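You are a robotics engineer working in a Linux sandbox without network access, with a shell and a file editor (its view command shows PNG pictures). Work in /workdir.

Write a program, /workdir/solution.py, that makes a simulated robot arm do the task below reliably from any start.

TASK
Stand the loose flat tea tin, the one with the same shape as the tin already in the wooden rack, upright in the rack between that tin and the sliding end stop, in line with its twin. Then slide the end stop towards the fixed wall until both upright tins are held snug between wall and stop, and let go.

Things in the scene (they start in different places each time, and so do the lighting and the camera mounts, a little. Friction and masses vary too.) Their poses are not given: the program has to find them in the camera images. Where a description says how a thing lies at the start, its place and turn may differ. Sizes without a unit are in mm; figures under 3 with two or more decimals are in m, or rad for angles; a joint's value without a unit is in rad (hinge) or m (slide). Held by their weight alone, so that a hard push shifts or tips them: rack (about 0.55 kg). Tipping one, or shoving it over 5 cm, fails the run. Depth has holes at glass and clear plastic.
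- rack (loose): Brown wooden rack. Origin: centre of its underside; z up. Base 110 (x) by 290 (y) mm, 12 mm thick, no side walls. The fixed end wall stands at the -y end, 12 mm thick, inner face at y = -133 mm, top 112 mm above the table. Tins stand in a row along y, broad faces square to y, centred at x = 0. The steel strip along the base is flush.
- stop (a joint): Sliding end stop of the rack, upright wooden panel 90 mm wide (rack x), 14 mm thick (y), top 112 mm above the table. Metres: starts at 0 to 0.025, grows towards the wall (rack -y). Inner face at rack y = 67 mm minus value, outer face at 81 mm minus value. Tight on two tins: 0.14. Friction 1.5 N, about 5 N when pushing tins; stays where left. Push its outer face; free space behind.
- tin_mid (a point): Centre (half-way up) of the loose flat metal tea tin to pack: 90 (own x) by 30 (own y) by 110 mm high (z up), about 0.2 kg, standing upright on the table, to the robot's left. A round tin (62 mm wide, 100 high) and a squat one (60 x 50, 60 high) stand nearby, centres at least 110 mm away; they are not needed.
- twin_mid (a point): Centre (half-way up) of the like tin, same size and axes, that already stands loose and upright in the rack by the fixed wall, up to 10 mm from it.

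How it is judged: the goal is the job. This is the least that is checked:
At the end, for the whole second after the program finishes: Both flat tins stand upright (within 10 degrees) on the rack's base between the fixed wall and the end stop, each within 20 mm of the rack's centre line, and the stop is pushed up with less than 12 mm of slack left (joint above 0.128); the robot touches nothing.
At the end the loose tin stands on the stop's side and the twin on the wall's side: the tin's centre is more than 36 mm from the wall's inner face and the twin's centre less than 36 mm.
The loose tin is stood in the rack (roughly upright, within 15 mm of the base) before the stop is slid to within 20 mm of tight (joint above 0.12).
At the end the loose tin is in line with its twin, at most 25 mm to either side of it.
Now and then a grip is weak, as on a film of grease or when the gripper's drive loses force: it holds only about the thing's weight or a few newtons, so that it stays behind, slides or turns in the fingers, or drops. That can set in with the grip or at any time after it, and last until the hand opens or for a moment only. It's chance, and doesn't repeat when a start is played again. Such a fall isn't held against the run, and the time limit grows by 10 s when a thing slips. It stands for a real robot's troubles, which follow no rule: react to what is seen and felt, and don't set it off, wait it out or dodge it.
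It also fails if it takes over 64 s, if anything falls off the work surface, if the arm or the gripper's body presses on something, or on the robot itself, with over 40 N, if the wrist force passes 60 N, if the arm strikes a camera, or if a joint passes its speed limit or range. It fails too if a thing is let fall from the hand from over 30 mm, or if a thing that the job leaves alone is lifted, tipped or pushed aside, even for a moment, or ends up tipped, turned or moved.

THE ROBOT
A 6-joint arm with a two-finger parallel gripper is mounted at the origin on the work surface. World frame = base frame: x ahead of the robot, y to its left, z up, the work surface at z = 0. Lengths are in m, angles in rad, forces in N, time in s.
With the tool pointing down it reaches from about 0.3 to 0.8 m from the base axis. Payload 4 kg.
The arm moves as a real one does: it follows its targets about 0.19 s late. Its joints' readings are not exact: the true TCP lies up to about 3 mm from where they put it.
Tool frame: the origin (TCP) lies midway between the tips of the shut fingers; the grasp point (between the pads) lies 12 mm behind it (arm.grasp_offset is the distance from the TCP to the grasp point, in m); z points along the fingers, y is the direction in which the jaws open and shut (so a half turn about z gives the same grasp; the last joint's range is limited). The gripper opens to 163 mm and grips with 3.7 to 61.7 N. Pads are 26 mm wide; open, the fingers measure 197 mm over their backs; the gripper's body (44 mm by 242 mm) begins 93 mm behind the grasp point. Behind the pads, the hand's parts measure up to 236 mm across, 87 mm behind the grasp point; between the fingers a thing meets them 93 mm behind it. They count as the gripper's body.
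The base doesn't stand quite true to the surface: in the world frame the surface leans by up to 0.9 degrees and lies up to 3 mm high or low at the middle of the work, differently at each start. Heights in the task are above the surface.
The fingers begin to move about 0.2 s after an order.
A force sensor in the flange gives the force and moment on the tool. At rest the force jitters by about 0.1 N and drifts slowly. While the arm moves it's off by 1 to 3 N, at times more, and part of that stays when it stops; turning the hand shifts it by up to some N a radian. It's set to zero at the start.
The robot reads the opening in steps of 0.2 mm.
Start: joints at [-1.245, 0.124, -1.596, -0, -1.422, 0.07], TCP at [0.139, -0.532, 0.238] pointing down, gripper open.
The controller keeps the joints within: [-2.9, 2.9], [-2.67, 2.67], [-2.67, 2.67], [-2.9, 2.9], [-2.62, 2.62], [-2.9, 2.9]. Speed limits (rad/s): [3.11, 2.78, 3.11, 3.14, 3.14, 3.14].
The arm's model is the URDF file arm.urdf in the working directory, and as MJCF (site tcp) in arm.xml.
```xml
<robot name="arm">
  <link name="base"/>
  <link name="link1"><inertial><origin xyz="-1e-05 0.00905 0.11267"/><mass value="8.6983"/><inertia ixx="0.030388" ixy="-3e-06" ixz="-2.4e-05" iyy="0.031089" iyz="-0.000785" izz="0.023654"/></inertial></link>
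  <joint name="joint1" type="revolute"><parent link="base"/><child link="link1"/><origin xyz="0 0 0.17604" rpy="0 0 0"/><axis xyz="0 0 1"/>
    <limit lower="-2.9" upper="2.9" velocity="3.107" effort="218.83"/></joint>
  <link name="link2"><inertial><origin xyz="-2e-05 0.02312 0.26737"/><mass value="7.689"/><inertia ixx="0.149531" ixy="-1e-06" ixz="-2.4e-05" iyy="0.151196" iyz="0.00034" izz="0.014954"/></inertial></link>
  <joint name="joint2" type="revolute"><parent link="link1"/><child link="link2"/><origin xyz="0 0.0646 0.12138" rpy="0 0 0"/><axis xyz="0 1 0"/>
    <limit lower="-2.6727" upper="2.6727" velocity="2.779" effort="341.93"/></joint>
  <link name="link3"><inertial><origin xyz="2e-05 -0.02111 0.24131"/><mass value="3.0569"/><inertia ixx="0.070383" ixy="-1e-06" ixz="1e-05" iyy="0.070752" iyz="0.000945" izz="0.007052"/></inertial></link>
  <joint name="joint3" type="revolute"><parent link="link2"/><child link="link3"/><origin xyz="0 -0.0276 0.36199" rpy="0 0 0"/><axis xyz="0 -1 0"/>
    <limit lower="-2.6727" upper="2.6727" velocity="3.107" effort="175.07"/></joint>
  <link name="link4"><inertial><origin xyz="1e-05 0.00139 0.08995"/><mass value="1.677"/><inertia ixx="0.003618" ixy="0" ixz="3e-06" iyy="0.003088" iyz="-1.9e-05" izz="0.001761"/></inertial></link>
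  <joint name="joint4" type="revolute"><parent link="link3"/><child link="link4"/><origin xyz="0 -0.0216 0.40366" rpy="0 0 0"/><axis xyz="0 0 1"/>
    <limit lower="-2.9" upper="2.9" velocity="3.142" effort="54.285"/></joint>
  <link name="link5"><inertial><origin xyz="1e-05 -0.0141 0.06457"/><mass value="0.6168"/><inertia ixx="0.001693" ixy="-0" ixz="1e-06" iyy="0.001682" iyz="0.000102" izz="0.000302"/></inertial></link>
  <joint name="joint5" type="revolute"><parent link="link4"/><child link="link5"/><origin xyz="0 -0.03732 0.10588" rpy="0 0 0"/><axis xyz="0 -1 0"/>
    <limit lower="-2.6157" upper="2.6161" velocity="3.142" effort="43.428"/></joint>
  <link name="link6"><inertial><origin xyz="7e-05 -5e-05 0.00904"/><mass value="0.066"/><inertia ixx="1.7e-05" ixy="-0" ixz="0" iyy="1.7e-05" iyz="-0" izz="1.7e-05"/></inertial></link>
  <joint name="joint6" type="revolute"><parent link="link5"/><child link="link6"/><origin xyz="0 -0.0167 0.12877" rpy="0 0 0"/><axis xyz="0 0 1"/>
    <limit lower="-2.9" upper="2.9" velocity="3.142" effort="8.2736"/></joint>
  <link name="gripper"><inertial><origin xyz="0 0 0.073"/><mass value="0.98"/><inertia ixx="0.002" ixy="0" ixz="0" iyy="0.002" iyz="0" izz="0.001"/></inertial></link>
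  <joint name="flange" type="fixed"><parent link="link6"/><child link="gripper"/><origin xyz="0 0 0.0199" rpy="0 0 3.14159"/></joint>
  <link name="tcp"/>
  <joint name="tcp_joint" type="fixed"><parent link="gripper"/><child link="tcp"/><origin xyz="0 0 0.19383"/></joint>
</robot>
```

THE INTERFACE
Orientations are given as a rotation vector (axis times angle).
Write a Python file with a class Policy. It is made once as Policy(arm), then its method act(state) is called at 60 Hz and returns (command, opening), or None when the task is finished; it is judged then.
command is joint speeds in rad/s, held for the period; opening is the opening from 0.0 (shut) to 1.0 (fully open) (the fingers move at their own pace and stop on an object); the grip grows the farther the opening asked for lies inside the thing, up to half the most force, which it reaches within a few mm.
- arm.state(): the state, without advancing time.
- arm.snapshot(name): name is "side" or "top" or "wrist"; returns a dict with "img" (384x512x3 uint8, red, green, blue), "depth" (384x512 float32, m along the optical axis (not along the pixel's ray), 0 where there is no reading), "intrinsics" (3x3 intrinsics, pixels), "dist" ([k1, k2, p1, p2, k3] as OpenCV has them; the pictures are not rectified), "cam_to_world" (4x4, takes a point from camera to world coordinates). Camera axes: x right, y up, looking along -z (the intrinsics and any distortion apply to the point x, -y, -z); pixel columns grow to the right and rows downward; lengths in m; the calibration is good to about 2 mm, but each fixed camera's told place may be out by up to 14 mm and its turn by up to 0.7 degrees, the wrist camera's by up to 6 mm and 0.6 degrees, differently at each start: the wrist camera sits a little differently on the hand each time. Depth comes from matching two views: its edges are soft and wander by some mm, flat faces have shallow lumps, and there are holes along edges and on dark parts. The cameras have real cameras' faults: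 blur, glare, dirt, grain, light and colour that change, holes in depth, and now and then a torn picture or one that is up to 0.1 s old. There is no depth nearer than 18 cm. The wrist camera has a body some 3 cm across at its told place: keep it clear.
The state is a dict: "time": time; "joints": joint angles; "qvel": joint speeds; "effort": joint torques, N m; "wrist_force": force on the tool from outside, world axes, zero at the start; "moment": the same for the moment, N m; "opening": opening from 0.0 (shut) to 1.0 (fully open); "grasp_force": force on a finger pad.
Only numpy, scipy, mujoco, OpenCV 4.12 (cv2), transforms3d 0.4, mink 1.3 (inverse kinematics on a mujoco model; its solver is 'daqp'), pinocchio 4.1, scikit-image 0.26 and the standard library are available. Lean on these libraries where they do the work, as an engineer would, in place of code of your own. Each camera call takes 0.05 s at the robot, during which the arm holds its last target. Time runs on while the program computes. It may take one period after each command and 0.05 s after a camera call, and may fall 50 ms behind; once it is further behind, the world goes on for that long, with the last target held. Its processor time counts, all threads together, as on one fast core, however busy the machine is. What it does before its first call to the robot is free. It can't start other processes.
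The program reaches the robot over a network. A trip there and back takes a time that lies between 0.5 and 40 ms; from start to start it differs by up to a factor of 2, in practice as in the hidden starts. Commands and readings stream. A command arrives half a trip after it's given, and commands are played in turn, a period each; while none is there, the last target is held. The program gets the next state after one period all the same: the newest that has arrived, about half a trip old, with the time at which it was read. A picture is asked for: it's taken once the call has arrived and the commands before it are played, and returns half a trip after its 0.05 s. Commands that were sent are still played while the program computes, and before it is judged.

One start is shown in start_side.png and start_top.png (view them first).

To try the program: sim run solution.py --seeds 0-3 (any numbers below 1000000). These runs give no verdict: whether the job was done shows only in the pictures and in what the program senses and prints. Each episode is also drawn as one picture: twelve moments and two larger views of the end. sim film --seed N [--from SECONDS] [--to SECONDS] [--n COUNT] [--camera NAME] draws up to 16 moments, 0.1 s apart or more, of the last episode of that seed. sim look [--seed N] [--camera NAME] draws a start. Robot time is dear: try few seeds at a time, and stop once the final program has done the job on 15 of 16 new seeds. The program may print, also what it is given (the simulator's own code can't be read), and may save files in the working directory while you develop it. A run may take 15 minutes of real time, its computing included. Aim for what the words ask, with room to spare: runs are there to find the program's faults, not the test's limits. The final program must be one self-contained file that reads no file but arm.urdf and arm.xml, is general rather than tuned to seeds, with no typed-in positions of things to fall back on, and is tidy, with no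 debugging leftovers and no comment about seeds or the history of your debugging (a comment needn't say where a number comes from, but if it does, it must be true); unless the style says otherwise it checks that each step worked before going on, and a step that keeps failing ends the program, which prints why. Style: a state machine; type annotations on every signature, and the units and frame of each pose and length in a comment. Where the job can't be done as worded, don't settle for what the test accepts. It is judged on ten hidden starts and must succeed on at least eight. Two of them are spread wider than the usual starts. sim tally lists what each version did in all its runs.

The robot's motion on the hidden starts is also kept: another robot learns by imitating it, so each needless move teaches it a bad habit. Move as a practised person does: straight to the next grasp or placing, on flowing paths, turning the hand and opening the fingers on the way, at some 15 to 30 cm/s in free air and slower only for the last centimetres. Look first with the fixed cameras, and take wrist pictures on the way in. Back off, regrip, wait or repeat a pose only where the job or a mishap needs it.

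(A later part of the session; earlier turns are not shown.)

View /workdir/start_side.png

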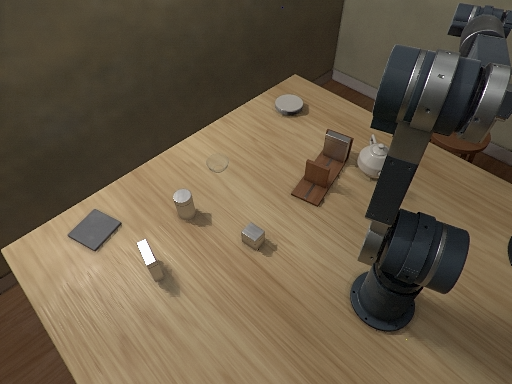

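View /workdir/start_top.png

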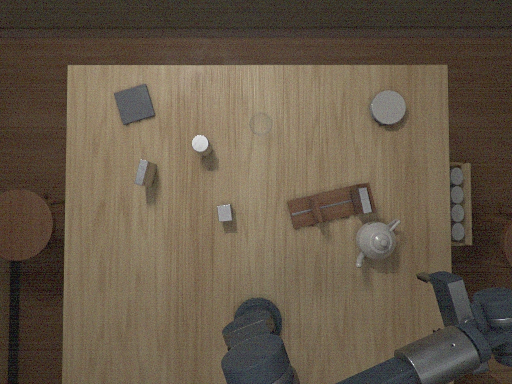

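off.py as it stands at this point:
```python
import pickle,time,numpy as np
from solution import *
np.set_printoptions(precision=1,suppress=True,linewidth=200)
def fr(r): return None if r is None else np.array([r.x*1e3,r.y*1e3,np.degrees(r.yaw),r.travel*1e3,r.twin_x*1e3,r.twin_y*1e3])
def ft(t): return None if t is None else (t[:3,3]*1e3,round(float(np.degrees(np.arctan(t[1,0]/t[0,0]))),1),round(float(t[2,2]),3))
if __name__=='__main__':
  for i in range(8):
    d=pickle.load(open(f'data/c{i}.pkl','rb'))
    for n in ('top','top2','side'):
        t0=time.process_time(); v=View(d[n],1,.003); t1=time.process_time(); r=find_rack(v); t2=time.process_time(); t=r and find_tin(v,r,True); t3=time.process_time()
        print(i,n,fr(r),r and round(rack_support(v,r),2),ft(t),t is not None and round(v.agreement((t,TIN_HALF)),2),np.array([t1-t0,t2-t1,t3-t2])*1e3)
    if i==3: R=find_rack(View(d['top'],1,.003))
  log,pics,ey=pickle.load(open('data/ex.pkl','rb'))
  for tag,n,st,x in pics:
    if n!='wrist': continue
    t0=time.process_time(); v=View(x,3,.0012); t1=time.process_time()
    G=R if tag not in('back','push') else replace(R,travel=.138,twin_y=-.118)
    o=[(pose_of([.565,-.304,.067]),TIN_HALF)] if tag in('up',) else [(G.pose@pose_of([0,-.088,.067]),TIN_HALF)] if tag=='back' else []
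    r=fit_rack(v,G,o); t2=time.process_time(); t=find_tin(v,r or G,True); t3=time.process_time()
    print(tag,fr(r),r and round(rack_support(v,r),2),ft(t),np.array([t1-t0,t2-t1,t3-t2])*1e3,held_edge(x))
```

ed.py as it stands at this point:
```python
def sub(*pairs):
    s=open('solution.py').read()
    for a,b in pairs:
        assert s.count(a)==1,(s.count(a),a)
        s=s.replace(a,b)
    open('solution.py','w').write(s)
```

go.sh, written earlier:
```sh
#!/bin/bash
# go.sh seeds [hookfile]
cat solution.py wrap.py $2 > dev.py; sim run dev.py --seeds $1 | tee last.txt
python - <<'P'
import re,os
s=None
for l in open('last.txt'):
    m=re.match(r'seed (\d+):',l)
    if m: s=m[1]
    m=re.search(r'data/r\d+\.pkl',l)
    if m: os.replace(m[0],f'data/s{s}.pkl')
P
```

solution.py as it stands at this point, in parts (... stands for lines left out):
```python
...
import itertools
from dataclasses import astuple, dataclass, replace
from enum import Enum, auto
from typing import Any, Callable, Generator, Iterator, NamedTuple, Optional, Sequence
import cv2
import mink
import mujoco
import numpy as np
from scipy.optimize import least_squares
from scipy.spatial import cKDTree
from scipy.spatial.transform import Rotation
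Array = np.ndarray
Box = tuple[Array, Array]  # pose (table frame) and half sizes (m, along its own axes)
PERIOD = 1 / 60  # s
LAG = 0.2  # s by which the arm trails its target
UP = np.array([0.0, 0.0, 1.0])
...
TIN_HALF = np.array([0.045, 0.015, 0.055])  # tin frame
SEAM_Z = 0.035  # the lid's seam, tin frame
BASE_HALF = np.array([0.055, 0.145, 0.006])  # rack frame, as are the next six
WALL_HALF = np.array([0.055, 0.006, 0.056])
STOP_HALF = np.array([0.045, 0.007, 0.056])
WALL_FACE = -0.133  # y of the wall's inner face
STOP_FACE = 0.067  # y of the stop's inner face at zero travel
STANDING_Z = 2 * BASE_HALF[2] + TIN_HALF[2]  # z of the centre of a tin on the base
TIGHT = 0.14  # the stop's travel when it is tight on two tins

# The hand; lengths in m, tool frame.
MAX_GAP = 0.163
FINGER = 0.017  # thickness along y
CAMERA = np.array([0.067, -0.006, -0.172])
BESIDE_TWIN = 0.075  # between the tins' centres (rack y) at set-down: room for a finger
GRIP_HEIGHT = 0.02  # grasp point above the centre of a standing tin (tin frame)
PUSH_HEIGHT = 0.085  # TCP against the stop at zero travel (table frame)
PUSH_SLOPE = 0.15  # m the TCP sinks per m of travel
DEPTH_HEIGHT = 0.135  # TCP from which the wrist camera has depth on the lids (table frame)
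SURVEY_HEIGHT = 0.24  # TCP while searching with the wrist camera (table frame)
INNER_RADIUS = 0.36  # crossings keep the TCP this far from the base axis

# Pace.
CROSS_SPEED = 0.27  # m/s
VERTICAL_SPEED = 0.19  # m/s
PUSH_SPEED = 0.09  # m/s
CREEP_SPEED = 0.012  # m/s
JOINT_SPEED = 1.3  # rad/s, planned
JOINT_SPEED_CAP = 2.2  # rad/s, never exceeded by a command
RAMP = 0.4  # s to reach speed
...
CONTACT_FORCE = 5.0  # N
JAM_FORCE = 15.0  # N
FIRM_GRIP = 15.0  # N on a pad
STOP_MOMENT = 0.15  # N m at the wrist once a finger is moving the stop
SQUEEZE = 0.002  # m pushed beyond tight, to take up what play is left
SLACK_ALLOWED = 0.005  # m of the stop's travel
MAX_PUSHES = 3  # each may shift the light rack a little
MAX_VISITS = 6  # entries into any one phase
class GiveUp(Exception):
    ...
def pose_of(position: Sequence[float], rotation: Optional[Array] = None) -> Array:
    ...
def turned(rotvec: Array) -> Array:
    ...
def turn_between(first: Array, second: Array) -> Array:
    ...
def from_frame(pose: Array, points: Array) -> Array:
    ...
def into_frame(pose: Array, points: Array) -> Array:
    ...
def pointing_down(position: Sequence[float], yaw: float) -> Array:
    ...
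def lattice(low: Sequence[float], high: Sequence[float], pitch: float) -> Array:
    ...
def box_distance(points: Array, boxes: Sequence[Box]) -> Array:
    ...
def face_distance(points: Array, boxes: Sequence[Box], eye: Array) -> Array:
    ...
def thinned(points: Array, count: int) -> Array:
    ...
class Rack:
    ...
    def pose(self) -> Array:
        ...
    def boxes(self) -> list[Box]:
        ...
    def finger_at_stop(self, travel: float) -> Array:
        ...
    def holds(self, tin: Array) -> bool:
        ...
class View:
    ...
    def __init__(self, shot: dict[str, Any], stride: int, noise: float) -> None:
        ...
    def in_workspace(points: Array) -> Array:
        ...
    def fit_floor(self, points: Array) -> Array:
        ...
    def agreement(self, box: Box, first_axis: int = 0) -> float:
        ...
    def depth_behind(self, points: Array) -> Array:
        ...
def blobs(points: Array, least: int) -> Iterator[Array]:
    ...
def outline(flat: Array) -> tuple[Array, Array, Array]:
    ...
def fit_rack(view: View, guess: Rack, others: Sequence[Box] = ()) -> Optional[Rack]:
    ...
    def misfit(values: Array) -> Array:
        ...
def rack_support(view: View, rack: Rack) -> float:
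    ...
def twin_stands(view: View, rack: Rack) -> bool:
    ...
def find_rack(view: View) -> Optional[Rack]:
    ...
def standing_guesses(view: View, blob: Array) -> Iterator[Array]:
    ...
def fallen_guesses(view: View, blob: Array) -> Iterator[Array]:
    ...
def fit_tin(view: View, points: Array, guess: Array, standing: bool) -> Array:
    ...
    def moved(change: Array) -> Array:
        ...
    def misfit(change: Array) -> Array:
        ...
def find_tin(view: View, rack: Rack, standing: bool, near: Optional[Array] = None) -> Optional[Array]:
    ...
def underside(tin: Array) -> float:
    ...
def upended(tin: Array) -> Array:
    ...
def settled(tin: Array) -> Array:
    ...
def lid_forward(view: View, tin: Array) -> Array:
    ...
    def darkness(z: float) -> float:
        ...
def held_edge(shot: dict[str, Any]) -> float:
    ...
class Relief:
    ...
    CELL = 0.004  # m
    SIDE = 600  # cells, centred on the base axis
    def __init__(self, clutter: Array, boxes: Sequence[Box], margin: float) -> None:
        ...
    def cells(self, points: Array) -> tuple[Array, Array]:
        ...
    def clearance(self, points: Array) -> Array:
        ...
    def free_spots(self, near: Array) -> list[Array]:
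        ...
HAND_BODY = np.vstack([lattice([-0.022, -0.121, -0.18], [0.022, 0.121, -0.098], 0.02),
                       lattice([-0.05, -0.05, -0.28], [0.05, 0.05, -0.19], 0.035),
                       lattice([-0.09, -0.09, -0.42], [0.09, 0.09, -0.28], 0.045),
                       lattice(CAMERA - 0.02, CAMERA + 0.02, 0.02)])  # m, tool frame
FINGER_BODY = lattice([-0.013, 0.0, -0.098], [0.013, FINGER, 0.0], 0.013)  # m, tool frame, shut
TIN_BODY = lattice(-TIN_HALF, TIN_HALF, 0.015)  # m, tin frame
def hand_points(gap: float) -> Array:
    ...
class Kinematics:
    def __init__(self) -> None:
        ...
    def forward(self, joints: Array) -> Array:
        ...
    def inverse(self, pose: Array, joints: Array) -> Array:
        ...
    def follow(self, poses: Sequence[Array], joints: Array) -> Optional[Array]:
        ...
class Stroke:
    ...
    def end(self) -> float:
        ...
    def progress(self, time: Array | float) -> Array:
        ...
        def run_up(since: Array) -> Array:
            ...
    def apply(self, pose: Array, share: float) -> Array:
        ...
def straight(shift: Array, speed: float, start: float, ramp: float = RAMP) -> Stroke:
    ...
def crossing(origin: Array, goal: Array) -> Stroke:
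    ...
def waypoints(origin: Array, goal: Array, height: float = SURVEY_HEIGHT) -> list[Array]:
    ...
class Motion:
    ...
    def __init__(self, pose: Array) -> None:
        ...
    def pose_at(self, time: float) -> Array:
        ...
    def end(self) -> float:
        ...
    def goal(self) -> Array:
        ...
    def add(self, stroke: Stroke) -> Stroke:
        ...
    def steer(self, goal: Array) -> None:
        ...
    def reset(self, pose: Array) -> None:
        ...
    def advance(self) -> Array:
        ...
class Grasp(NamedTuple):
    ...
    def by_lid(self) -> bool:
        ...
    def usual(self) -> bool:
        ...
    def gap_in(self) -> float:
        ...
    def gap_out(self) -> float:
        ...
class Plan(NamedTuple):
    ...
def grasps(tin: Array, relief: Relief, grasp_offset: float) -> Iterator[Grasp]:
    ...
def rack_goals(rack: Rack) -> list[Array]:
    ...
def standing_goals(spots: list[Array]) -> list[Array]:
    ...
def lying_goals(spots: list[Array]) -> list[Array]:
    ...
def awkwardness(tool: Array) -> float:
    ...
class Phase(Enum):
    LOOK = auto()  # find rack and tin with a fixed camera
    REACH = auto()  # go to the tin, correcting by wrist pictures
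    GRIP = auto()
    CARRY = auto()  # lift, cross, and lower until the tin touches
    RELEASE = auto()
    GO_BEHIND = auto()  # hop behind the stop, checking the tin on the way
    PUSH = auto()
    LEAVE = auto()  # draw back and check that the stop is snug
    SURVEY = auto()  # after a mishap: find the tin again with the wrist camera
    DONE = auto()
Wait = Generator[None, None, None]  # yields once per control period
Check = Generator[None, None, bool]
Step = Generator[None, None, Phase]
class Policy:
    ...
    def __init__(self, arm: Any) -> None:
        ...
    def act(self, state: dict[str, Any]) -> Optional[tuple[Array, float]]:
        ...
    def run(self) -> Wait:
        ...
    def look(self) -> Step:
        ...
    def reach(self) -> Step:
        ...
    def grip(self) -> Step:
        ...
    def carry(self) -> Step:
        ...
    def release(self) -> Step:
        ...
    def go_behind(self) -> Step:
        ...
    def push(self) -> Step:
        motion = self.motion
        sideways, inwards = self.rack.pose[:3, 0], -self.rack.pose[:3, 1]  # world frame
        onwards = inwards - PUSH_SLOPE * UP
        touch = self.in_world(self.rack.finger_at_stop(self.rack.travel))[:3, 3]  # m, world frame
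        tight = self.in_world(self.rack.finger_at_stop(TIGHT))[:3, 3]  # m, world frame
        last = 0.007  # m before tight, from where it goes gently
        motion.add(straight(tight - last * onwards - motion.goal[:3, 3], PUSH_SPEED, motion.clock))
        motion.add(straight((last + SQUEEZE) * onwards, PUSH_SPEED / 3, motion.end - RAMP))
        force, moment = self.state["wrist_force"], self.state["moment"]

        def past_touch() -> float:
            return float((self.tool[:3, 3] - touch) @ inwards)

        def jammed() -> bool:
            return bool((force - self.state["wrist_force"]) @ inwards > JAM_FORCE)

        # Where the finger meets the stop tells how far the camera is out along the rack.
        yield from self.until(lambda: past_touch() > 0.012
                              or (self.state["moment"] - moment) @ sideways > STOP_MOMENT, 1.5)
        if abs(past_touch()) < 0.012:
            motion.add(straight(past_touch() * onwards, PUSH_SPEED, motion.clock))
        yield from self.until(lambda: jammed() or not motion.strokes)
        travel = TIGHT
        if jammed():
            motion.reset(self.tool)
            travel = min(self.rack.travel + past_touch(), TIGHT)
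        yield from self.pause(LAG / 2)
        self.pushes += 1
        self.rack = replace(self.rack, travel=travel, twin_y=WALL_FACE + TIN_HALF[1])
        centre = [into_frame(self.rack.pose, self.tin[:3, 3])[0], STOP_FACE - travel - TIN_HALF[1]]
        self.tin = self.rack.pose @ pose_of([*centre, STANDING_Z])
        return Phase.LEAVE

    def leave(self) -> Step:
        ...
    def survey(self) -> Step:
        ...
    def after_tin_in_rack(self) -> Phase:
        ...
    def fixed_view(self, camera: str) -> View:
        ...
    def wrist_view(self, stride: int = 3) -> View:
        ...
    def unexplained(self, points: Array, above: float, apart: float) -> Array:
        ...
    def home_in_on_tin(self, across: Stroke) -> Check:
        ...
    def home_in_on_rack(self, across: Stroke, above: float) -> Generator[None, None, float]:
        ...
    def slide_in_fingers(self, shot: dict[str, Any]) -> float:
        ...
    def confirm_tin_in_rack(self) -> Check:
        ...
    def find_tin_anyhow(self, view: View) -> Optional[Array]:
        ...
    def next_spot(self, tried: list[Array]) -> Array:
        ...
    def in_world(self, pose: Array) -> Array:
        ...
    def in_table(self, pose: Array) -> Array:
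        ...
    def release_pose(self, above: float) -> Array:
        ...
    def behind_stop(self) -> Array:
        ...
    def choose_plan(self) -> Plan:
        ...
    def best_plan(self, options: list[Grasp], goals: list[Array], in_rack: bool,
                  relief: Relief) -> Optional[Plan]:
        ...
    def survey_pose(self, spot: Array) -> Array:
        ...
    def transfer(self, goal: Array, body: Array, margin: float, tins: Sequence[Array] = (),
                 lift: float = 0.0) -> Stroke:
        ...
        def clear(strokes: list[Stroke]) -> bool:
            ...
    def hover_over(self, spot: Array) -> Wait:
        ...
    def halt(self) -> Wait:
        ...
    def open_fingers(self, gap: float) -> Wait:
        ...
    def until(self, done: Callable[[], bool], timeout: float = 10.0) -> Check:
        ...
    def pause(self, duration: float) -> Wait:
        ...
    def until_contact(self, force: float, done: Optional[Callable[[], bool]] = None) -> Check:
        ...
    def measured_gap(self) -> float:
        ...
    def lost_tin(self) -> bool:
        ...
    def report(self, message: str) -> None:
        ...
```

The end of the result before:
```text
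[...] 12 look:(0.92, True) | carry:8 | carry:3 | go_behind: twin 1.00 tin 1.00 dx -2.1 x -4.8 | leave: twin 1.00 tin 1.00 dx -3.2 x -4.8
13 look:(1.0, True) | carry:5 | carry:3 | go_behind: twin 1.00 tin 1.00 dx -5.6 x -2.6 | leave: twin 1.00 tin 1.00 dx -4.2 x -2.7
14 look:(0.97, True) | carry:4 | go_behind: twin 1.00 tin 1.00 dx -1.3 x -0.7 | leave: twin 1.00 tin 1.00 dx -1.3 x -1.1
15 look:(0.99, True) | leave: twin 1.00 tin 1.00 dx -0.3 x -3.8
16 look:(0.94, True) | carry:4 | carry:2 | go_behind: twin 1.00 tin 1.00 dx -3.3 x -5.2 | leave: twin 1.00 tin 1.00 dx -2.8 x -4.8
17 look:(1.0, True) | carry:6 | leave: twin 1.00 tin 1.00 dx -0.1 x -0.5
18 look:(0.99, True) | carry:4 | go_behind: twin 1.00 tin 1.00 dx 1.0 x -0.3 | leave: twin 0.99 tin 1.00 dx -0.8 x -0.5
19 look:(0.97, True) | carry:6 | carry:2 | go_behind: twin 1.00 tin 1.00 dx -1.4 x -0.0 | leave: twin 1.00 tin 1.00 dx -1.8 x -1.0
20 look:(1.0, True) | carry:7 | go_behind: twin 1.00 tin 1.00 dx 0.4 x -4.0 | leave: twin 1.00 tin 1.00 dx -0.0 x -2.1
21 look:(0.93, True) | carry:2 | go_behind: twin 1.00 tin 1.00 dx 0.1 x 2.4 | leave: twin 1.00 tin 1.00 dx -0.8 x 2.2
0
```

```bash
cd /workdir; cat > pu.py <<'E'
from off import *
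import sys
np.set_printoptions(precision=2,linewidth=220)
for sd in sys.argv[1:]:
    log,pics=pickle.load(open(f'data/s{sd}.pkl','rb'))
    i=[k for k,l in enumerate(log) if l[0]=='push']; L=log[i[0]:i[-1]+10]
    R=Rack(*[p for p in pics if p[0]=='leave'][0][4]); Q=R.pose[:3,:3]
    M=np.array([l[1]['moment']@Q for l in L]); M-=np.median(M[15:30],0); F=np.array([l[1]['wrist_force']@Q for l in L]); F-=np.median(F[15:30],0)
    P=np.array([into_frame(R.pose,l[3][:3,3]) for l in L])*1e3
    ch=np.array_split(np.arange(40,len(L)),14); f=lambda X:np.array([np.median(X[c]) for c in ch])
    print(sd,'y ',f(P[:,1]-P[-1,1]).round(1));print('  z ',f(P[:,2]).round(1)); print('  x ',f(P[:,0]).round(1)); print('  Mx',f(M[:,0])); print('  My',f(M[:,1])); print('  Fz',f(F[:,2]).round(1))
E
python pu.py 5 7 12 10 19
```

```text
5 y  [133.4 120.1 106.5  92.9  79.8  66.6  54.   42.2  30.3  18.8   9.5   3.7   0.9   0.1]
  z  [78.5 76.8 74.5 72.6 71.2 69.2 66.3 64.1 61.8 59.2 57.2 57.  57.  57.1]
  x  [ 0.7  1.1  1.   1.   1.3  1.4  1.   0.8  0.4 -0.6 -1.3 -0.6  0.2  0.4]
  Mx [0.29 0.28 0.29 0.28 0.26 0.26 0.27 0.34 0.32 0.29 0.28 0.29 0.3  0.31]
  My [ 0.08  0.   -0.04 -0.02  0.04 -0.02 -0.05 -0.03 -0.11 -0.13 -0.    0.18  0.08  0.1 ]
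  Fz [ 2.2  2.   1.8  2.4  2.   1.6  2.1  2.1  1.6  1.1  0.9  0.3 -1.5 -1.8]
7 y  [129.9 116.6 102.7  89.3  76.9  65.1  53.2  41.4  29.5  18.    8.9   3.3   0.7   0. ]
  z  [83.6 82.5 80.4 78.6 77.4 75.9 72.9 70.4 68.1 65.5 63.6 63.4 63.4 63.5]
  x  [ 0.4  0.9  1.   1.   1.1  1.4  1.1  0.8  0.3 -0.6 -1.1 -0.6  0.2  0.5]
  Mx [0.28 0.29 0.29 0.29 0.28 0.28 0.28 0.33 0.33 0.31 0.28 0.33 0.33 0.33]
  My [ 0.15  0.09  0.01  0.05  0.09  0.03 -0.02 -0.02 -0.06 -0.09  0.1   0.29  0.07  0.09]
  Fz [ 1.9  1.7  1.8  1.2  1.4  2.2  2.3  2.9  2.6  1.7  1.4  0.6 -1.6 -1.7]
12 y  [127.5 114.2 100.6  87.   74.4  62.6  50.7  38.8  26.9  16.    8.1   3.3   0.8   0. ]
  z  [86.7 85.2 83.  81.  79.7 78.5 76.2 73.9 71.7 69.3 67.6 67.5 67.5 67.6]
  x  [ 0.7  1.1  1.   0.9  1.1  1.4  1.3  1.   0.4 -0.5 -1.2 -0.9  0.1  0.4]
  Mx [0.25 0.27 0.26 0.25 0.25 0.26 0.33 0.33 0.32 0.28 0.34 0.36 0.37 0.39]
  My [ 0.11  0.01 -0.04 -0.01  0.06  0.02 -0.04 -0.05 -0.1  -0.14  0.01  0.37  0.11  0.12]
  Fz [ 2.2  2.4  2.7  2.4  1.9  2.   2.9  2.6  2.6  1.9  2.6  0.8 -2.5 -2.5]
10 y  [127.9 116.  102.9  88.2  74.4  62.2  50.4  38.5  26.7  15.5   7.2   2.5   0.6   0. ]
  z  [78.5 77.  75.5 73.6 70.7 68.4 66.2 63.7 61.2 60.2 59.4 58.9 58.9 58.9]
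  x  [ 0.7  1.   1.2  1.3  1.   0.8  0.4 -0.4 -1.2 -0.5  0.2  0.6  0.9  1. ]
  Mx [0.26 0.28 0.28 0.28 0.27 0.26 0.29 0.31 0.29 0.27 0.3  0.32 0.44 0.47]
  My [ 0.05  0.05  0.04  0.02 -0.02 -0.   -0.05 -0.09  0.02  0.22  0.19  0.17  0.07  0.04]
  Fz [0.8 1.5 1.  1.5 1.5 1.5 1.8 1.6 1.3 1.  1.8 1.7 2.8 3. ]
19 y  [130.  116.8 102.1  87.5  75.   63.1  51.3  39.4  27.5  16.5   8.3   3.4   0.8   0.1]
  z  [82.  79.6 76.9 74.5 72.3 69.9 67.1 65.7 64.5 63.  61.8 61.2 60.8 60.8]
  x  [ 1.1  1.2  1.   0.8  0.6 -0.1 -1.1 -0.8  0.2  0.7  0.8  0.8  0.8  0.8]
  Mx [0.27 0.28 0.28 0.26 0.26 0.26 0.3  0.3  0.29 0.26 0.29 0.29 0.43 0.44]
  My [ 0.   -0.04 -0.06 -0.06 -0.08 -0.11 -0.13  0.16  0.1   0.01 -0.04 -0.04 -0.02  0.01]
  Fz [0.8 1.6 1.8 1.4 1.5 0.9 1.6 1.1 1.1 0.7 1.3 1.6 2.6 2.2]
```

```bash
cd /workdir; python - <<'E'
from ed import sub
sub(('''        last = 0.007  # m before tight, from where it goes gently
''','''        last = 0.007  # m before tight, from where it goes gently and sinks faster
'''),
('''        motion.add(straight((last + SQUEEZE) * onwards, PUSH_SPEED / 3, motion.end - RAMP))
''','''        motion.add(straight((last + SQUEEZE) * (inwards - UP), PUSH_SPEED / 2, motion.end - RAMP))
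'''),
("PUSH_HEIGHT = 0.085","PUSH_HEIGHT = 0.088"),
("PUSH_SLOPE = 0.15","PUSH_SLOPE = 0.16"),
)
E
./go.sh 5 | grep -v drawn; ./go.sh 7 | grep -v drawn;  python pu.py 5 7; awk 'length>105{print FILENAME": "FNR": "length}' solution.py; sed -n '/^class Phase/,$p' solution.py
```

```text
seed 5: ran (16.15 s, 0.07 s of it while the program computed)
  peaks (forces smoothed over 0.04 s; joint_speed as a share of its limit): {'wrist_N': 27.57, 'joint_speed': 0.25}
  printed:
     14.8 s: done: both tins stand in the rack, with 0.0 mm of slack
    data/r475301778.pkl look@0.0 reach@0.0 grip@4.8 carry@5.2 release@9.1 go_behind@9.4 push@10.9 leave@13.5
1 run
seed 7: ran (14.0 s, 0.06 s of it while the program computed)
  peaks (forces smoothed over 0.04 s; joint_speed as a share of its limit): {'wrist_N': 13.62, 'joint_speed': 0.3}
  printed:
     12.6 s: done: both tins stand in the rack, with 0.0 mm of slack
    data/r484810561.pkl look@0.0 reach@0.0 grip@3.7 carry@4.2 release@7.0 go_behind@7.3 push@8.9 leave@11.3
1 run
5 y  [131.6 118.2 104.5  90.9  77.5  64.2  50.8  37.5  24.3  13.6   6.6   2.5   0.6   0.1]
  z  [81.1 79.2 76.8 74.9 73.4 70.6 67.6 65.1 62.2 59.  55.5 52.6 51.4 51.2]
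  x  [ 0.8  1.1  1.   1.1  1.4  1.3  1.   0.8  0.1 -0.7 -0.9 -0.5  0.1  0.4]
  Mx [0.31 0.28 0.3  0.28 0.27 0.27 0.27 0.34 0.32 0.29 0.29 0.33 0.35 0.33]
  My [ 0.07 -0.   -0.04 -0.    0.02 -0.06 -0.02 -0.06 -0.09 -0.05  0.    0.04  0.09  0.17]
  Fz [2.3 2.  1.9 2.1 2.4 2.  2.  1.9 1.9 1.7 1.6 2.  2.3 1.8]
7 y  [128.2 114.7  99.9  85.   71.9  60.1  48.2  36.4  24.6  14.3   7.    2.7   0.8   0.1]
  z  [86.2 84.8 82.4 80.5 79.3 76.9 73.9 71.4 68.8 65.8 62.4 59.2 57.8 57.7]
  x  [ 0.5  1.   1.   1.1  1.3  1.4  1.   0.7  0.2 -0.4 -0.6 -0.5 -0.   0.3]
  Mx [0.3  0.3  0.29 0.28 0.27 0.27 0.34 0.33 0.31 0.29 0.27 0.41 0.44 0.41]
  My [ 0.15  0.08  0.01  0.04  0.08 -0.   -0.   -0.04 -0.05 -0.02  0.02  0.05  0.13  0.21]
  Fz [2.  1.7 2.3 1.6 1.5 1.7 2.5 3.2 2.8 2.6 2.  3.  3.6 3. ]
solution.py: 1095: 107
solution.py: 1099: 108
class Phase(Enum):
    LOOK = auto()  # find rack and tin with a fixed camera
    REACH = auto()  # go to the tin, correcting by wrist pictures
    GRIP = auto()
    CARRY = auto()  # lift, cross, and lower until the tin touches
    RELEASE = auto()
    GO_BEHIND = auto()  # hop behind the stop, checking the tin on the way
    PUSH = auto()
    LEAVE = auto()  # draw back and check that the stop is snug
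    SURVEY = auto()  # after a mishap: find the tin again with the wrist camera
    DONE = auto()


Wait = Generator[None, None, None]  # yields once per control period
Check = Generator[None, None, bool]
Step = Generator[None, None, Phase]


class Policy:
    rack: Rack
    tin: Array  # pose where it was last known to be, table frame
    clutter: Array  # points on everything else, m, table frame
    plan: Plan
    lid_edge: float  # pixels; see held_edge

    def __init__(self, arm: Any) -> None:
        self.kinematics = Kinematics()
        self.arm = arm
        self.state = arm.state()
        self.joints = np.array(self.state["joints"])  # rad, the arm's target
        self.tool = self.kinematics.forward(self.joints)  # measured pose, world frame
        self.motion = Motion(self.tool)
        self.gap = MAX_GAP  # m, asked of the fingers
        self.floor = np.zeros(3)  # the surface as the wrist camera last saw it; see View.fit_floor
        self.seen_closely = False  # whether the wrist camera has placed the tin yet
        self.tin_in_rack = False  # whether it has been seen there since it was last let go
        self.pushes = 0
        self.program = self.run()

    def act(self, state: dict[str, Any]) -> Optional[tuple[Array, float]]:
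        self.state = state
        self.tool = self.kinematics.forward(state["joints"])
        try:
            next(self.program)
        except StopIteration:
            return None
        speeds = (self.kinematics.inverse(self.motion.advance(), self.joints) - self.joints) / PERIOD
        speeds /= max(1.0, np.abs(speeds).max() / JOINT_SPEED_CAP)
        self.joints = self.joints + speeds * PERIOD
        return speeds, self.gap / MAX_GAP

    def run(self) -> Wait:
        steps: dict[Phase, Callable[[], Step]] = {
            Phase.LOOK: self.look, Phase.REACH: self.reach, Phase.GRIP: self.grip,
            Phase.CARRY: self.carry, Phase.RELEASE: self.release, Phase.GO_BEHIND: self.go_behind,
            Phase.PUSH: self.push, Phase.LEAVE: self.leave, Phase.SURVEY: self.survey}
        visits = dict.fromkeys(steps, 0)
        phase = Phase.LOOK
        try:
            while phase is not Phase.DONE:
                visits[phase] += 1
                if visits[phase] > MAX_VISITS:
                    raise GiveUp(f"{phase.name} was tried {MAX_VISITS} times")
                phase = yield from steps[phase]()
        except GiveUp as reason:
            self.report(f"giving up: {reason}")
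            yield from self.halt()

    # Phases.

    def look(self) -> Step:
        for camera in ("top", "side", "top", "side"):
            view = self.fixed_view(camera)
            rack = find_rack(view)
            tin = None if rack is None else find_tin(view, rack, True)
            if tin is not None:
                self.rack, self.tin = rack, tin
                glass = np.column_stack([view.blind, np.full(len(view.blind), 0.05)])
                self.clutter = self.unexplained(np.vstack([view.points, glass]), 0.012, 0.018)
                self.plan = self.choose_plan()
                return Phase.REACH
            yield
        raise GiveUp("the fixed cameras do not show both the rack and the loose flat tin")

    def reach(self) -> Step:
        grasp = self.plan.grasp
        if self.seen_closely:
            self.gap = grasp.gap_in
        across = self.transfer(self.tin @ grasp.tool, hand_points(grasp.gap_in), 0.02, [self.tin])
        if not self.seen_closely and not (yield from self.home_in_on_tin(across)):
            self.report("the wrist camera did not confirm the tin")
            yield from self.halt()
            return Phase.SURVEY
        if (yield from self.until_contact(2 * CONTACT_FORCE)):
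            self.report("the hand met something on its way to the tin")
            if np.linalg.norm(self.in_table(self.tool)[:3, 3] - (self.tin @ grasp.tool)[:3, 3]) > 0.01:
                return Phase.SURVEY
            self.motion.add(straight(0.002 * UP, CREEP_SPEED, self.motion.clock, 0.1))
        return Phase.GRIP

    def grip(self) -> Step:
        grasp = self.plan.grasp
        self.gap = grasp.width - 0.02
        if not (yield from self.until(lambda: self.state["grasp_force"] > FIRM_GRIP
                                      and self.measured_gap < grasp.width + 0.003, 1.2)):
            between = abs(self.measured_gap - grasp.width) < 0.005
            self.report("the grip is weak" if between else "the fingers missed the tin")
            yield from self.open_fingers(grasp.gap_out)
            return Phase.GRIP if between else Phase.SURVEY
        if grasp.usual:
            self.lid_edge = held_edge(self.arm.snapshot("wrist"))
        return Phase.CARRY

    def carry(self) -> Step:
        grasp = self.plan.grasp
        load = np.vstack([hand_points(grasp.width), into_frame(grasp.tool, TIN_BODY)])
        above = 0.007 if grasp.by_lid else 0.016  # m over the goal from which to feel the way down
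        across = self.transfer(self.release_pose(above), load, 0.04, lift=0.055)
        if self.plan.in_rack and grasp.by_lid:
            above = yield from self.home_in_on_rack(across, above)
        self.motion.add(straight(-(above + 0.014) * UP, CREEP_SPEED, self.motion.end - RAMP))
        yield from self.until(lambda: self.lost_tin() or self.motion.clock > across.end)
        touched = yield from self.until_contact(CONTACT_FORCE, self.lost_tin)
        self.tin = self.in_table(self.tool) @ np.linalg.inv(grasp.tool)
        if self.lost_tin():
            self.report("the tin slipped out of the fingers")
            # Stop at once, and no lower than the hand is now: the tin may stand right below it.
            target = self.motion.pose_at(self.motion.clock)
            self.motion.reset(pose_of(max(self.tool[2, 3] - target[2, 3], 0.0) * UP) @ target)
            return Phase.SURVEY
        if touched and underside(self.tin) > 0.08:
            self.report("the tin caught on something above its place")
            return Phase.CARRY
        return Phase.RELEASE

    def release(self) -> Step:
        yield from self.open_fingers(self.plan.grasp.gap_out)
        self.tin = self.release_pose(0.0) @ np.linalg.inv(self.plan.grasp.tool)
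        self.tin_in_rack = False
        return Phase.GO_BEHIND if self.plan.in_rack and self.plan.grasp.by_lid else Phase.SURVEY

    def go_behind(self) -> Step:
        if self.tin_in_rack:
            self.gap = 0.0
            yield from self.until(lambda: self.measured_gap < 0.11, 2.0)
        self.transfer(self.behind_stop(), hand_points(self.measured_gap), 0.025, [self.tin])
        if not self.tin_in_rack:
            yield from self.until(lambda: self.in_table(self.tool)[2, 3] > DEPTH_HEIGHT, 2.0)
            if not (yield from self.confirm_tin_in_rack()):
                self.report("the tin was not seen standing in line with its twin")
                yield from self.halt()
                return Phase.SURVEY
            self.motion.steer(self.in_world(self.behind_stop()))
            self.gap = 0.0
        end = self.motion.end - RAMP / 2
        if (yield from self.until_contact(2 * CONTACT_FORCE, lambda: self.motion.clock > end)):
            self.report("the hand met something behind the stop")
            return Phase.SURVEY
        return Phase.PUSH

    def push(self) -> Step:
        motion = self.motion
        sideways, inwards = self.rack.pose[:3, 0], -self.rack.pose[:3, 1]  # world frame
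        onwards = inwards - PUSH_SLOPE * UP
        touch = self.in_world(self.rack.finger_at_stop(self.rack.travel))[:3, 3]  # m, world frame
        tight = self.in_world(self.rack.finger_at_stop(TIGHT))[:3, 3]  # m, world frame
        last = 0.007  # m before tight, from where it goes gently and sinks faster
        motion.add(straight(tight - last * onwards - motion.goal[:3, 3], PUSH_SPEED, motion.clock))
        motion.add(straight((last + SQUEEZE) * (inwards - UP), PUSH_SPEED / 2, motion.end - RAMP))
        force, moment = self.state["wrist_force"], self.state["moment"]

        def past_touch() -> float:
            return float((self.tool[:3, 3] - touch) @ inwards)

        def jammed() -> bool:
            return bool((force - self.state["wrist_force"]) @ inwards > JAM_FORCE)

        # Where the finger meets the stop tells how far the camera is out along the rack.
        yield from self.until(lambda: past_touch() > 0.012
                              or (self.state["moment"] - moment) @ sideways > STOP_MOMENT, 1.5)
        if abs(past_touch()) < 0.012:
            motion.add(straight(past_touch() * onwards, PUSH_SPEED, motion.clock))
        yield from self.until(lambda: jammed() or not motion.strokes)
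        travel = TIGHT
        if jammed():
            motion.reset(self.tool)
            travel = min(self.rack.travel + past_touch(), TIGHT)
        yield from self.pause(LAG / 2)
        self.pushes += 1
        self.rack = replace(self.rack, travel=travel, twin_y=WALL_FACE + TIN_HALF[1])
        centre = [into_frame(self.rack.pose, self.tin[:3, 3])[0], STOP_FACE - travel - TIN_HALF[1]]
        self.tin = self.rack.pose @ pose_of([*centre, STANDING_Z])
        return Phase.LEAVE

    def leave(self) -> Step:
        motion = self.motion
        rise = DEPTH_HEIGHT + 0.02 - self.in_table(self.tool)[2, 3]  # m
        motion.add(straight(0.02 * self.rack.pose[:3, 1], PUSH_SPEED, motion.clock, 0.3))
        motion.add(straight(rise * UP, VERTICAL_SPEED, motion.clock + 0.15))
        yield from self.until(lambda: not motion.strokes)
        yield from self.pause(LAG)
        if not (yield from self.confirm_tin_in_rack()):
            self.report("the tins were not seen standing in the rack")
            return Phase.SURVEY
        return self.after_tin_in_rack()

    def survey(self) -> Step:
        spots = [self.tin[:2, 3]]  # m, table frame
        for _ in range(6):
            yield from self.hover_over(spots[-1])
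            view = self.wrist_view(stride=1)
            tin = self.find_tin_anyhow(view)
            if tin is not None and np.linalg.norm(tin[:2, 3] - spots[-1]) < 0.13:
                break
            spots.append(self.next_spot(spots) if tin is None else tin[:2, 3])
        else:
            raise GiveUp("the loose tin is nowhere to be seen")
        self.tin = tin if tin[2, 2] > 0.95 else lid_forward(view, tin)
        self.seen_closely = True
        unseen = cKDTree(view.points[::4, :2]).query(self.clutter[:, :2])[0] > 0.005
        self.clutter = np.vstack([self.clutter[unseen],
                                  self.unexplained(view.points[::4], 0.007, 0.007)])
        self.tin_in_rack = self.rack.holds(self.tin) and twin_stands(view, self.rack)
        if self.tin_in_rack:
            return self.after_tin_in_rack()
        if self.rack.holds(self.tin):
            raise GiveUp("the twin no longer stands by the wall")
        self.plan = self.choose_plan()
        return Phase.REACH

    def after_tin_in_rack(self) -> Phase:
        """What remains once both tins have been seen standing in line."""
        slack = max(TIGHT - self.rack.travel, 0.0)  # m
        if slack < SLACK_ALLOWED:
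            self.report(f"done: both tins stand in the rack, with {1000 * slack:.1f} mm of slack")
            return Phase.DONE
        if self.pushes >= MAX_PUSHES:
            raise GiveUp(f"the stop stays {1000 * slack:.0f} mm short of tight")
        return Phase.GO_BEHIND

    # Seeing.

    def fixed_view(self, camera: str) -> View:
        return View(self.arm.snapshot(camera), 1, 0.003)

    def wrist_view(self, stride: int = 3) -> View:
        view = View(self.arm.snapshot("wrist"), stride, 0.0012)
        self.floor = view.floor
        return view

    def unexplained(self, points: Array, above: float, apart: float) -> Array:
        """The points (table frame) higher than `above` (m) and `apart` (m) from rack and tin."""
        points = points[points[:, 2] > above]
        return points[box_distance(points, [*self.rack.boxes(), (self.tin, TIN_HALF)]) > apart]

    def home_in_on_tin(self, across: Stroke) -> Check:
        """Steer to the tin by wrist pictures near the crossing's end, until two of them agree."""
        sightings = []
        for lead in (0.6, 0.35, 0.1):  # s before the crossing ends
            yield from self.until(lambda: self.motion.clock > across.end - lead)
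            self.gap = self.plan.grasp.gap_in
            tin = find_tin(self.wrist_view(), self.rack, True, self.tin[:3, 3])
            yield
            if tin is None:
                continue
            if tin[:3, 0] @ self.tin[:3, 0] < 0:
                tin = tin @ pose_of([0, 0, 0], turned(np.pi * UP))
            # The fixed camera's error is much the same for everything it saw.
            shift = (tin[:3, 3] - self.tin[:3, 3]) * [1, 1, 0]
            self.rack = replace(self.rack, x=self.rack.x + shift[0], y=self.rack.y + shift[1])
            self.clutter = self.clutter + shift
            self.tin = tin
            self.motion.steer(self.in_world(tin @ self.plan.grasp.tool))
            if any(np.linalg.norm(tin[:2, 3] - earlier) < 0.005 for earlier in sightings):
                self.seen_closely = True
                return True
            sightings.append(tin[:2, 3])
        return False

    def home_in_on_rack(self, across: Stroke, above: float) -> Generator[None, None, float]:
        """Steer to the rack by wrist pictures, allowing for a tin that has slid in the fingers.

        Takes and returns the height (m) over the release pose at which the path ends.
        """
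        sightings = [np.array([self.rack.x, self.rack.y])]
        for lead in (0.45, 0.25, 0.05):  # s before the crossing ends
            yield from self.until(lambda: self.motion.clock > across.end - lead or self.lost_tin())
            if self.lost_tin():
                break
            shot = self.arm.snapshot("wrist")
            view = View(shot, 3, 0.0012)
            rack = fit_rack(view, self.rack)
            if self.plan.grasp.usual:
                above = max(above, 1.3 * self.slide_in_fingers(shot) + 0.005)
            if rack is not None:
                self.rack, self.floor = rack, view.floor
            self.motion.steer(self.in_world(self.release_pose(above)))
            yield
            place = np.array([self.rack.x, self.rack.y])
            if rack is not None:
                if any(np.linalg.norm(place - earlier) < 0.008 for earlier in sightings):
                    break
                sightings.append(place)
        return above

    def slide_in_fingers(self, shot: dict[str, Any]) -> float:
        """How far (m) the tin has slid along the fingers since it was gripped."""
        lid_depth = -CAMERA[2] - (TIN_HALF[2] - self.plan.grasp.tool[2, 3])  # m from the camera
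        slide = min(abs(lid_depth * (self.lid_edge / max(held_edge(shot), 1.0) - 1)), 0.05)
        if slide > 0.008:
            self.report(f"the tin has slid about {1000 * slide:.0f} mm in the fingers")
        return slide

    def confirm_tin_in_rack(self) -> Check:
        """Whether the wrist camera sees both tins standing in line; updates rack and tin if so."""
        for _ in range(3):
            view = self.wrist_view()
            rack = fit_rack(view, self.rack, [(self.tin, TIN_HALF)])
            yield
            tin = None if rack is None else find_tin(view, rack, True, self.tin[:3, 3])
            if tin is not None and rack.holds(tin) and twin_stands(view, rack):
                self.rack, self.tin, self.tin_in_rack = rack, tin, True
                return True
        return False

    def find_tin_anyhow(self, view: View) -> Optional[Array]:
        """The tin's pose (table frame) after a mishap; also takes up any change in the rack."""
        tin = find_tin(view, self.rack, False)
        rack = fit_rack(view, self.rack, [] if tin is None else [(tin, TIN_HALF)])
        if rack is None or rack_support(view, rack) < 0.5:
            return tin
        self.rack = rack
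        return find_tin(view, rack, False)

    def next_spot(self, tried: list[Array]) -> Array:
        """Where (m, table frame) to look next: where a fixed camera sees something new."""
        known = cKDTree(self.clutter[self.clutter[:, 2] > 0.03, :2])
        spots = []
        for camera in ("side", "top"):
            points = self.fixed_view(camera).points
            points = points[(points[:, 2] > 0.02) & (points[:, 2] < 0.13)]
            new = (box_distance(points, self.rack.boxes()) > 0.03) & (known.query(points[:, :2])[0] > 0.03)
            spots += [np.median(blob[:, :2], axis=0) for blob in blobs(points[new], 40)]
        spots.sort(key=lambda spot: np.linalg.norm(spot - tried[0]))
        spots += [tried[0] + step for step in ([0, 0.15], [0, -0.15], [-0.15, 0], [0.15, 0])]
        return next((spot for spot in spots if np.linalg.norm(tried - spot, axis=1).min() > 0.06), tried[0])

    # Planning.

    def in_world(self, pose: Array) -> Array:
        """A table-frame pose in the world frame."""
        return pose_of(UP * (self.floor @ [*pose[:2, 3], 1.0])) @ pose

    def in_table(self, pose: Array) -> Array:
        """A world-frame pose in the table frame."""
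        return pose_of(-UP * (self.floor @ [*pose[:2, 3], 1.0])) @ pose

    def release_pose(self, above: float) -> Array:
        """Tool pose (table frame) that holds the tin `above` (m) over its goal."""
        goal = self.rack.pose @ self.plan.goal if self.plan.in_rack else self.plan.goal
        return pose_of(above * UP) @ goal @ self.plan.grasp.tool

    def behind_stop(self) -> Array:
        """Tool pose (table frame) from which to start the push."""
        return self.rack.finger_at_stop(self.rack.travel - 0.022)

    def choose_plan(self) -> Plan:
        """Into the rack if some grasp allows it; else to a free spot, to be taken afresh."""
        roomy, tight = (Relief(self.clutter, self.rack.boxes(), margin) for margin in (0.012, 0.004))
        spots = roomy.free_spots(self.tin[:2, 3]) if self.tin[2, 2] < 0.95 else []
        for relief in (roomy, tight):
            options = list(grasps(self.tin, relief, self.arm.grasp_offset))
            plan = (self.best_plan(options, rack_goals(self.rack), True, tight)
                    or self.best_plan(options, standing_goals(spots), False, roomy))
            if plan is not None:
                return plan
        plan = self.best_plan(options, lying_goals(spots), False, roomy)
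        if plan is None:
            raise GiveUp("the hand cannot get at the tin where it lies")
        return plan

    def best_plan(self, options: list[Grasp], goals: list[Array], in_rack: bool,
                  relief: Relief) -> Optional[Plan]:
        """The pair of grasp and goal that tilts and turns the hand least and that the arm can do."""
        frame = self.rack.pose if in_rack else np.eye(4)
        ranked = []
        for (index, grasp), goal in itertools.product(enumerate(options), goals):
            pick, place = self.tin @ grasp.tool, frame @ goal @ grasp.tool
            if place[2, 2] < -0.25 and abs(place[2, 1]) < 0.1:
                detour = (abs(goal[1, 3] - self.rack.twin_y - BESIDE_TWIN) if in_rack
                          else np.linalg.norm(place[:2, 3] - pick[:2, 3]))
                cost = awkwardness(pick) + awkwardness(place) + (not grasp.usual) + detour
                ranked.append((cost, index, goal, pick, place))
        arrivals: dict[int, Optional[Array]] = {}  # the joints on the way to each grasp
        for _, index, goal, pick, place in sorted(ranked, key=lambda entry: entry[0]):
            grasp = options[index]
            if relief.clearance(from_frame(place, hand_points(grasp.gap_out))) < 0.004:
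                continue
            if index not in arrivals:
                arrivals[index] = self.kinematics.follow(waypoints(self.motion.goal, pick), self.joints)
            if arrivals[index] is None:
                continue
            onwards = waypoints(pick, place) + waypoints(place, self.survey_pose(place[:2, 3]))
            if self.kinematics.follow(onwards, arrivals[index][-1]) is not None:
                return Plan(grasp, goal, in_rack)
        return None

    def survey_pose(self, spot: Array) -> Array:
        """Tool pose (table frame) that puts the wrist camera over a spot (m, table frame)."""
        radius = np.linalg.norm(spot)
        place = spot / radius * np.clip(radius - 0.03, INNER_RADIUS, 0.7)
        return pointing_down([*place, SURVEY_HEIGHT], self.rack.yaw)

    # Moving.

    def transfer(self, goal: Array, body: Array, margin: float, tins: Sequence[Array] = (),
                 lift: float = 0.0) -> Stroke:
        """Start an arc up, across and down to a tool pose (table frame); returns the crossing.

        `body` (m, tool frame) passes `margin` (m) over the obstacles, `tins` (table frame) among
        them, and first rises straight by `lift` (m). The strokes overlap as far as that allows.
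        """
        origin = self.in_table(self.motion.goal)
        across = crossing(origin, goal)
        length = float(np.linalg.norm(across.shift))
        relief = Relief(self.clutter, self.rack.boxes() + [(tin, TIN_HALF) for tin in tins], 0.016)
        shares = np.linspace(0, 1, 12 + int(length / 0.015))
        poses = [across.apply(origin, share) for share in shares]
        least = origin[2, 3] + margin - relief.clearance(np.array([from_frame(p, body) for p in poses]))
        least[:2] = np.maximum(least[:2], origin[2, 3] + lift)
        height = max(least.max(), origin[2, 3], goal[2, 3])  # m, TCP, table frame

        route = waypoints(origin, goal, height)[:-1]
        path = self.kinematics.follow(route, self.joints) if np.linalg.norm(across.turn) > 0.6 else None
        if path is not None:
            steepest = np.abs(np.diff(path[1:], axis=0)).max() * (len(route) - 1)
            across.cruise = max(across.cruise, steepest / JOINT_SPEED)
        rise = straight((height - origin[2, 3]) * UP, VERTICAL_SPEED, self.motion.clock)
        fall = straight((goal[2, 3] - height) * UP, VERTICAL_SPEED, np.inf)
        sweep = length + 0.1 * np.linalg.norm(across.turn)  # m moved by the body's far parts

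        def clear(strokes: list[Stroke]) -> bool:
            times = np.arange(across.start, across.end, PERIOD)
            done = across.progress(times)
            z = origin[2, 3] + sum(stroke.progress(times) * stroke.shift[2] for stroke in strokes)
            under_way = np.minimum(done, 1 - done) * sweep > 0.002
            return bool((z > np.interp(done, shares, least) - 0.3 * margin)[under_way].all())

        across.start = rise.start
        while across.start < rise.end and not clear([rise]):
            across.start += PERIOD
        fall.start = max(across.start, rise.end - RAMP, across.end - fall.cruise - RAMP)
        while fall.start < across.end and not clear([rise, fall]):
            fall.start += PERIOD
        across.shift[2] = self.floor[:2] @ across.shift[:2]
        for stroke in (rise, across, fall):
            self.motion.add(stroke)
        return across

    def hover_over(self, spot: Array) -> Wait:
        """Bring the wrist camera over a spot (m, table frame), with the fingers out of its way."""
        clear = 0.16  # m, table frame: above the tin however it has come to rest
        lift = clear - self.in_table(self.motion.goal)[2, 3]
        self.transfer(self.survey_pose(spot), hand_points(MAX_GAP), 0.03, lift=lift)
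        yield from self.until(lambda: self.in_table(self.tool)[2, 3] > clear - 0.01, 2.0)
        self.gap = MAX_GAP
        yield from self.until(lambda: not self.motion.strokes and self.measured_gap > 0.14, 6.0)
        yield from self.pause(LAG)

    def halt(self) -> Wait:
        """Come smoothly to rest and drop the remaining strokes."""
        for rate in np.linspace(1, 0, 12):
            self.motion.rate = rate
            yield
        self.motion.reset(self.motion.pose_at(self.motion.clock))

    def open_fingers(self, gap: float) -> Wait:
        """Open to `gap` (m) and wait until the tin is free."""
        self.gap = gap
        if not (yield from self.until(lambda: self.measured_gap > gap - 0.012
                                      and self.state["grasp_force"] < 2.0, 2.0)):
            raise GiveUp("the fingers do not open")

    def until(self, done: Callable[[], bool], timeout: float = 10.0) -> Check:
        """Let the motion run until `done` or for `timeout` (s); returns whether it was done."""
        for _ in range(round(timeout / PERIOD)):
            if done():
                return True
            yield
        return bool(done())

    def pause(self, duration: float) -> Wait:
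        """Let the motion run for `duration` (s)."""
        yield from self.until(lambda: False, duration)

    def until_contact(self, force: float, done: Optional[Callable[[], bool]] = None) -> Check:
        """Run the motion to its end, or until `done`, but stop at once on an upward `force` (N).

        Returns whether there was contact. The sensor is noisier in motion, so the threshold
        grows with speed.
        """
        resting = self.state["wrist_force"][2]  # N; follows the sensor's slow drift
        while self.motion.strokes and not (done and done()):
            excess = self.state["wrist_force"][2] - resting
            if excess > force + 10 * np.abs(self.state["qvel"][:3]).max():
                self.motion.reset(self.tool)
                return True
            resting += excess * PERIOD / 0.5
            yield
        return False

    # Feeling.

    @property
    def measured_gap(self) -> float:
        """Between the fingers, m."""
        return self.state["opening"] * MAX_GAP

    def lost_tin(self) -> bool:
        """Whether the fingers have closed further than the tin would let them."""
        return self.measured_gap < self.plan.grasp.width - 0.0025

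    def report(self, message: str) -> None:
        print(f"{self.state['time']:5.1f} s: {message}")
```

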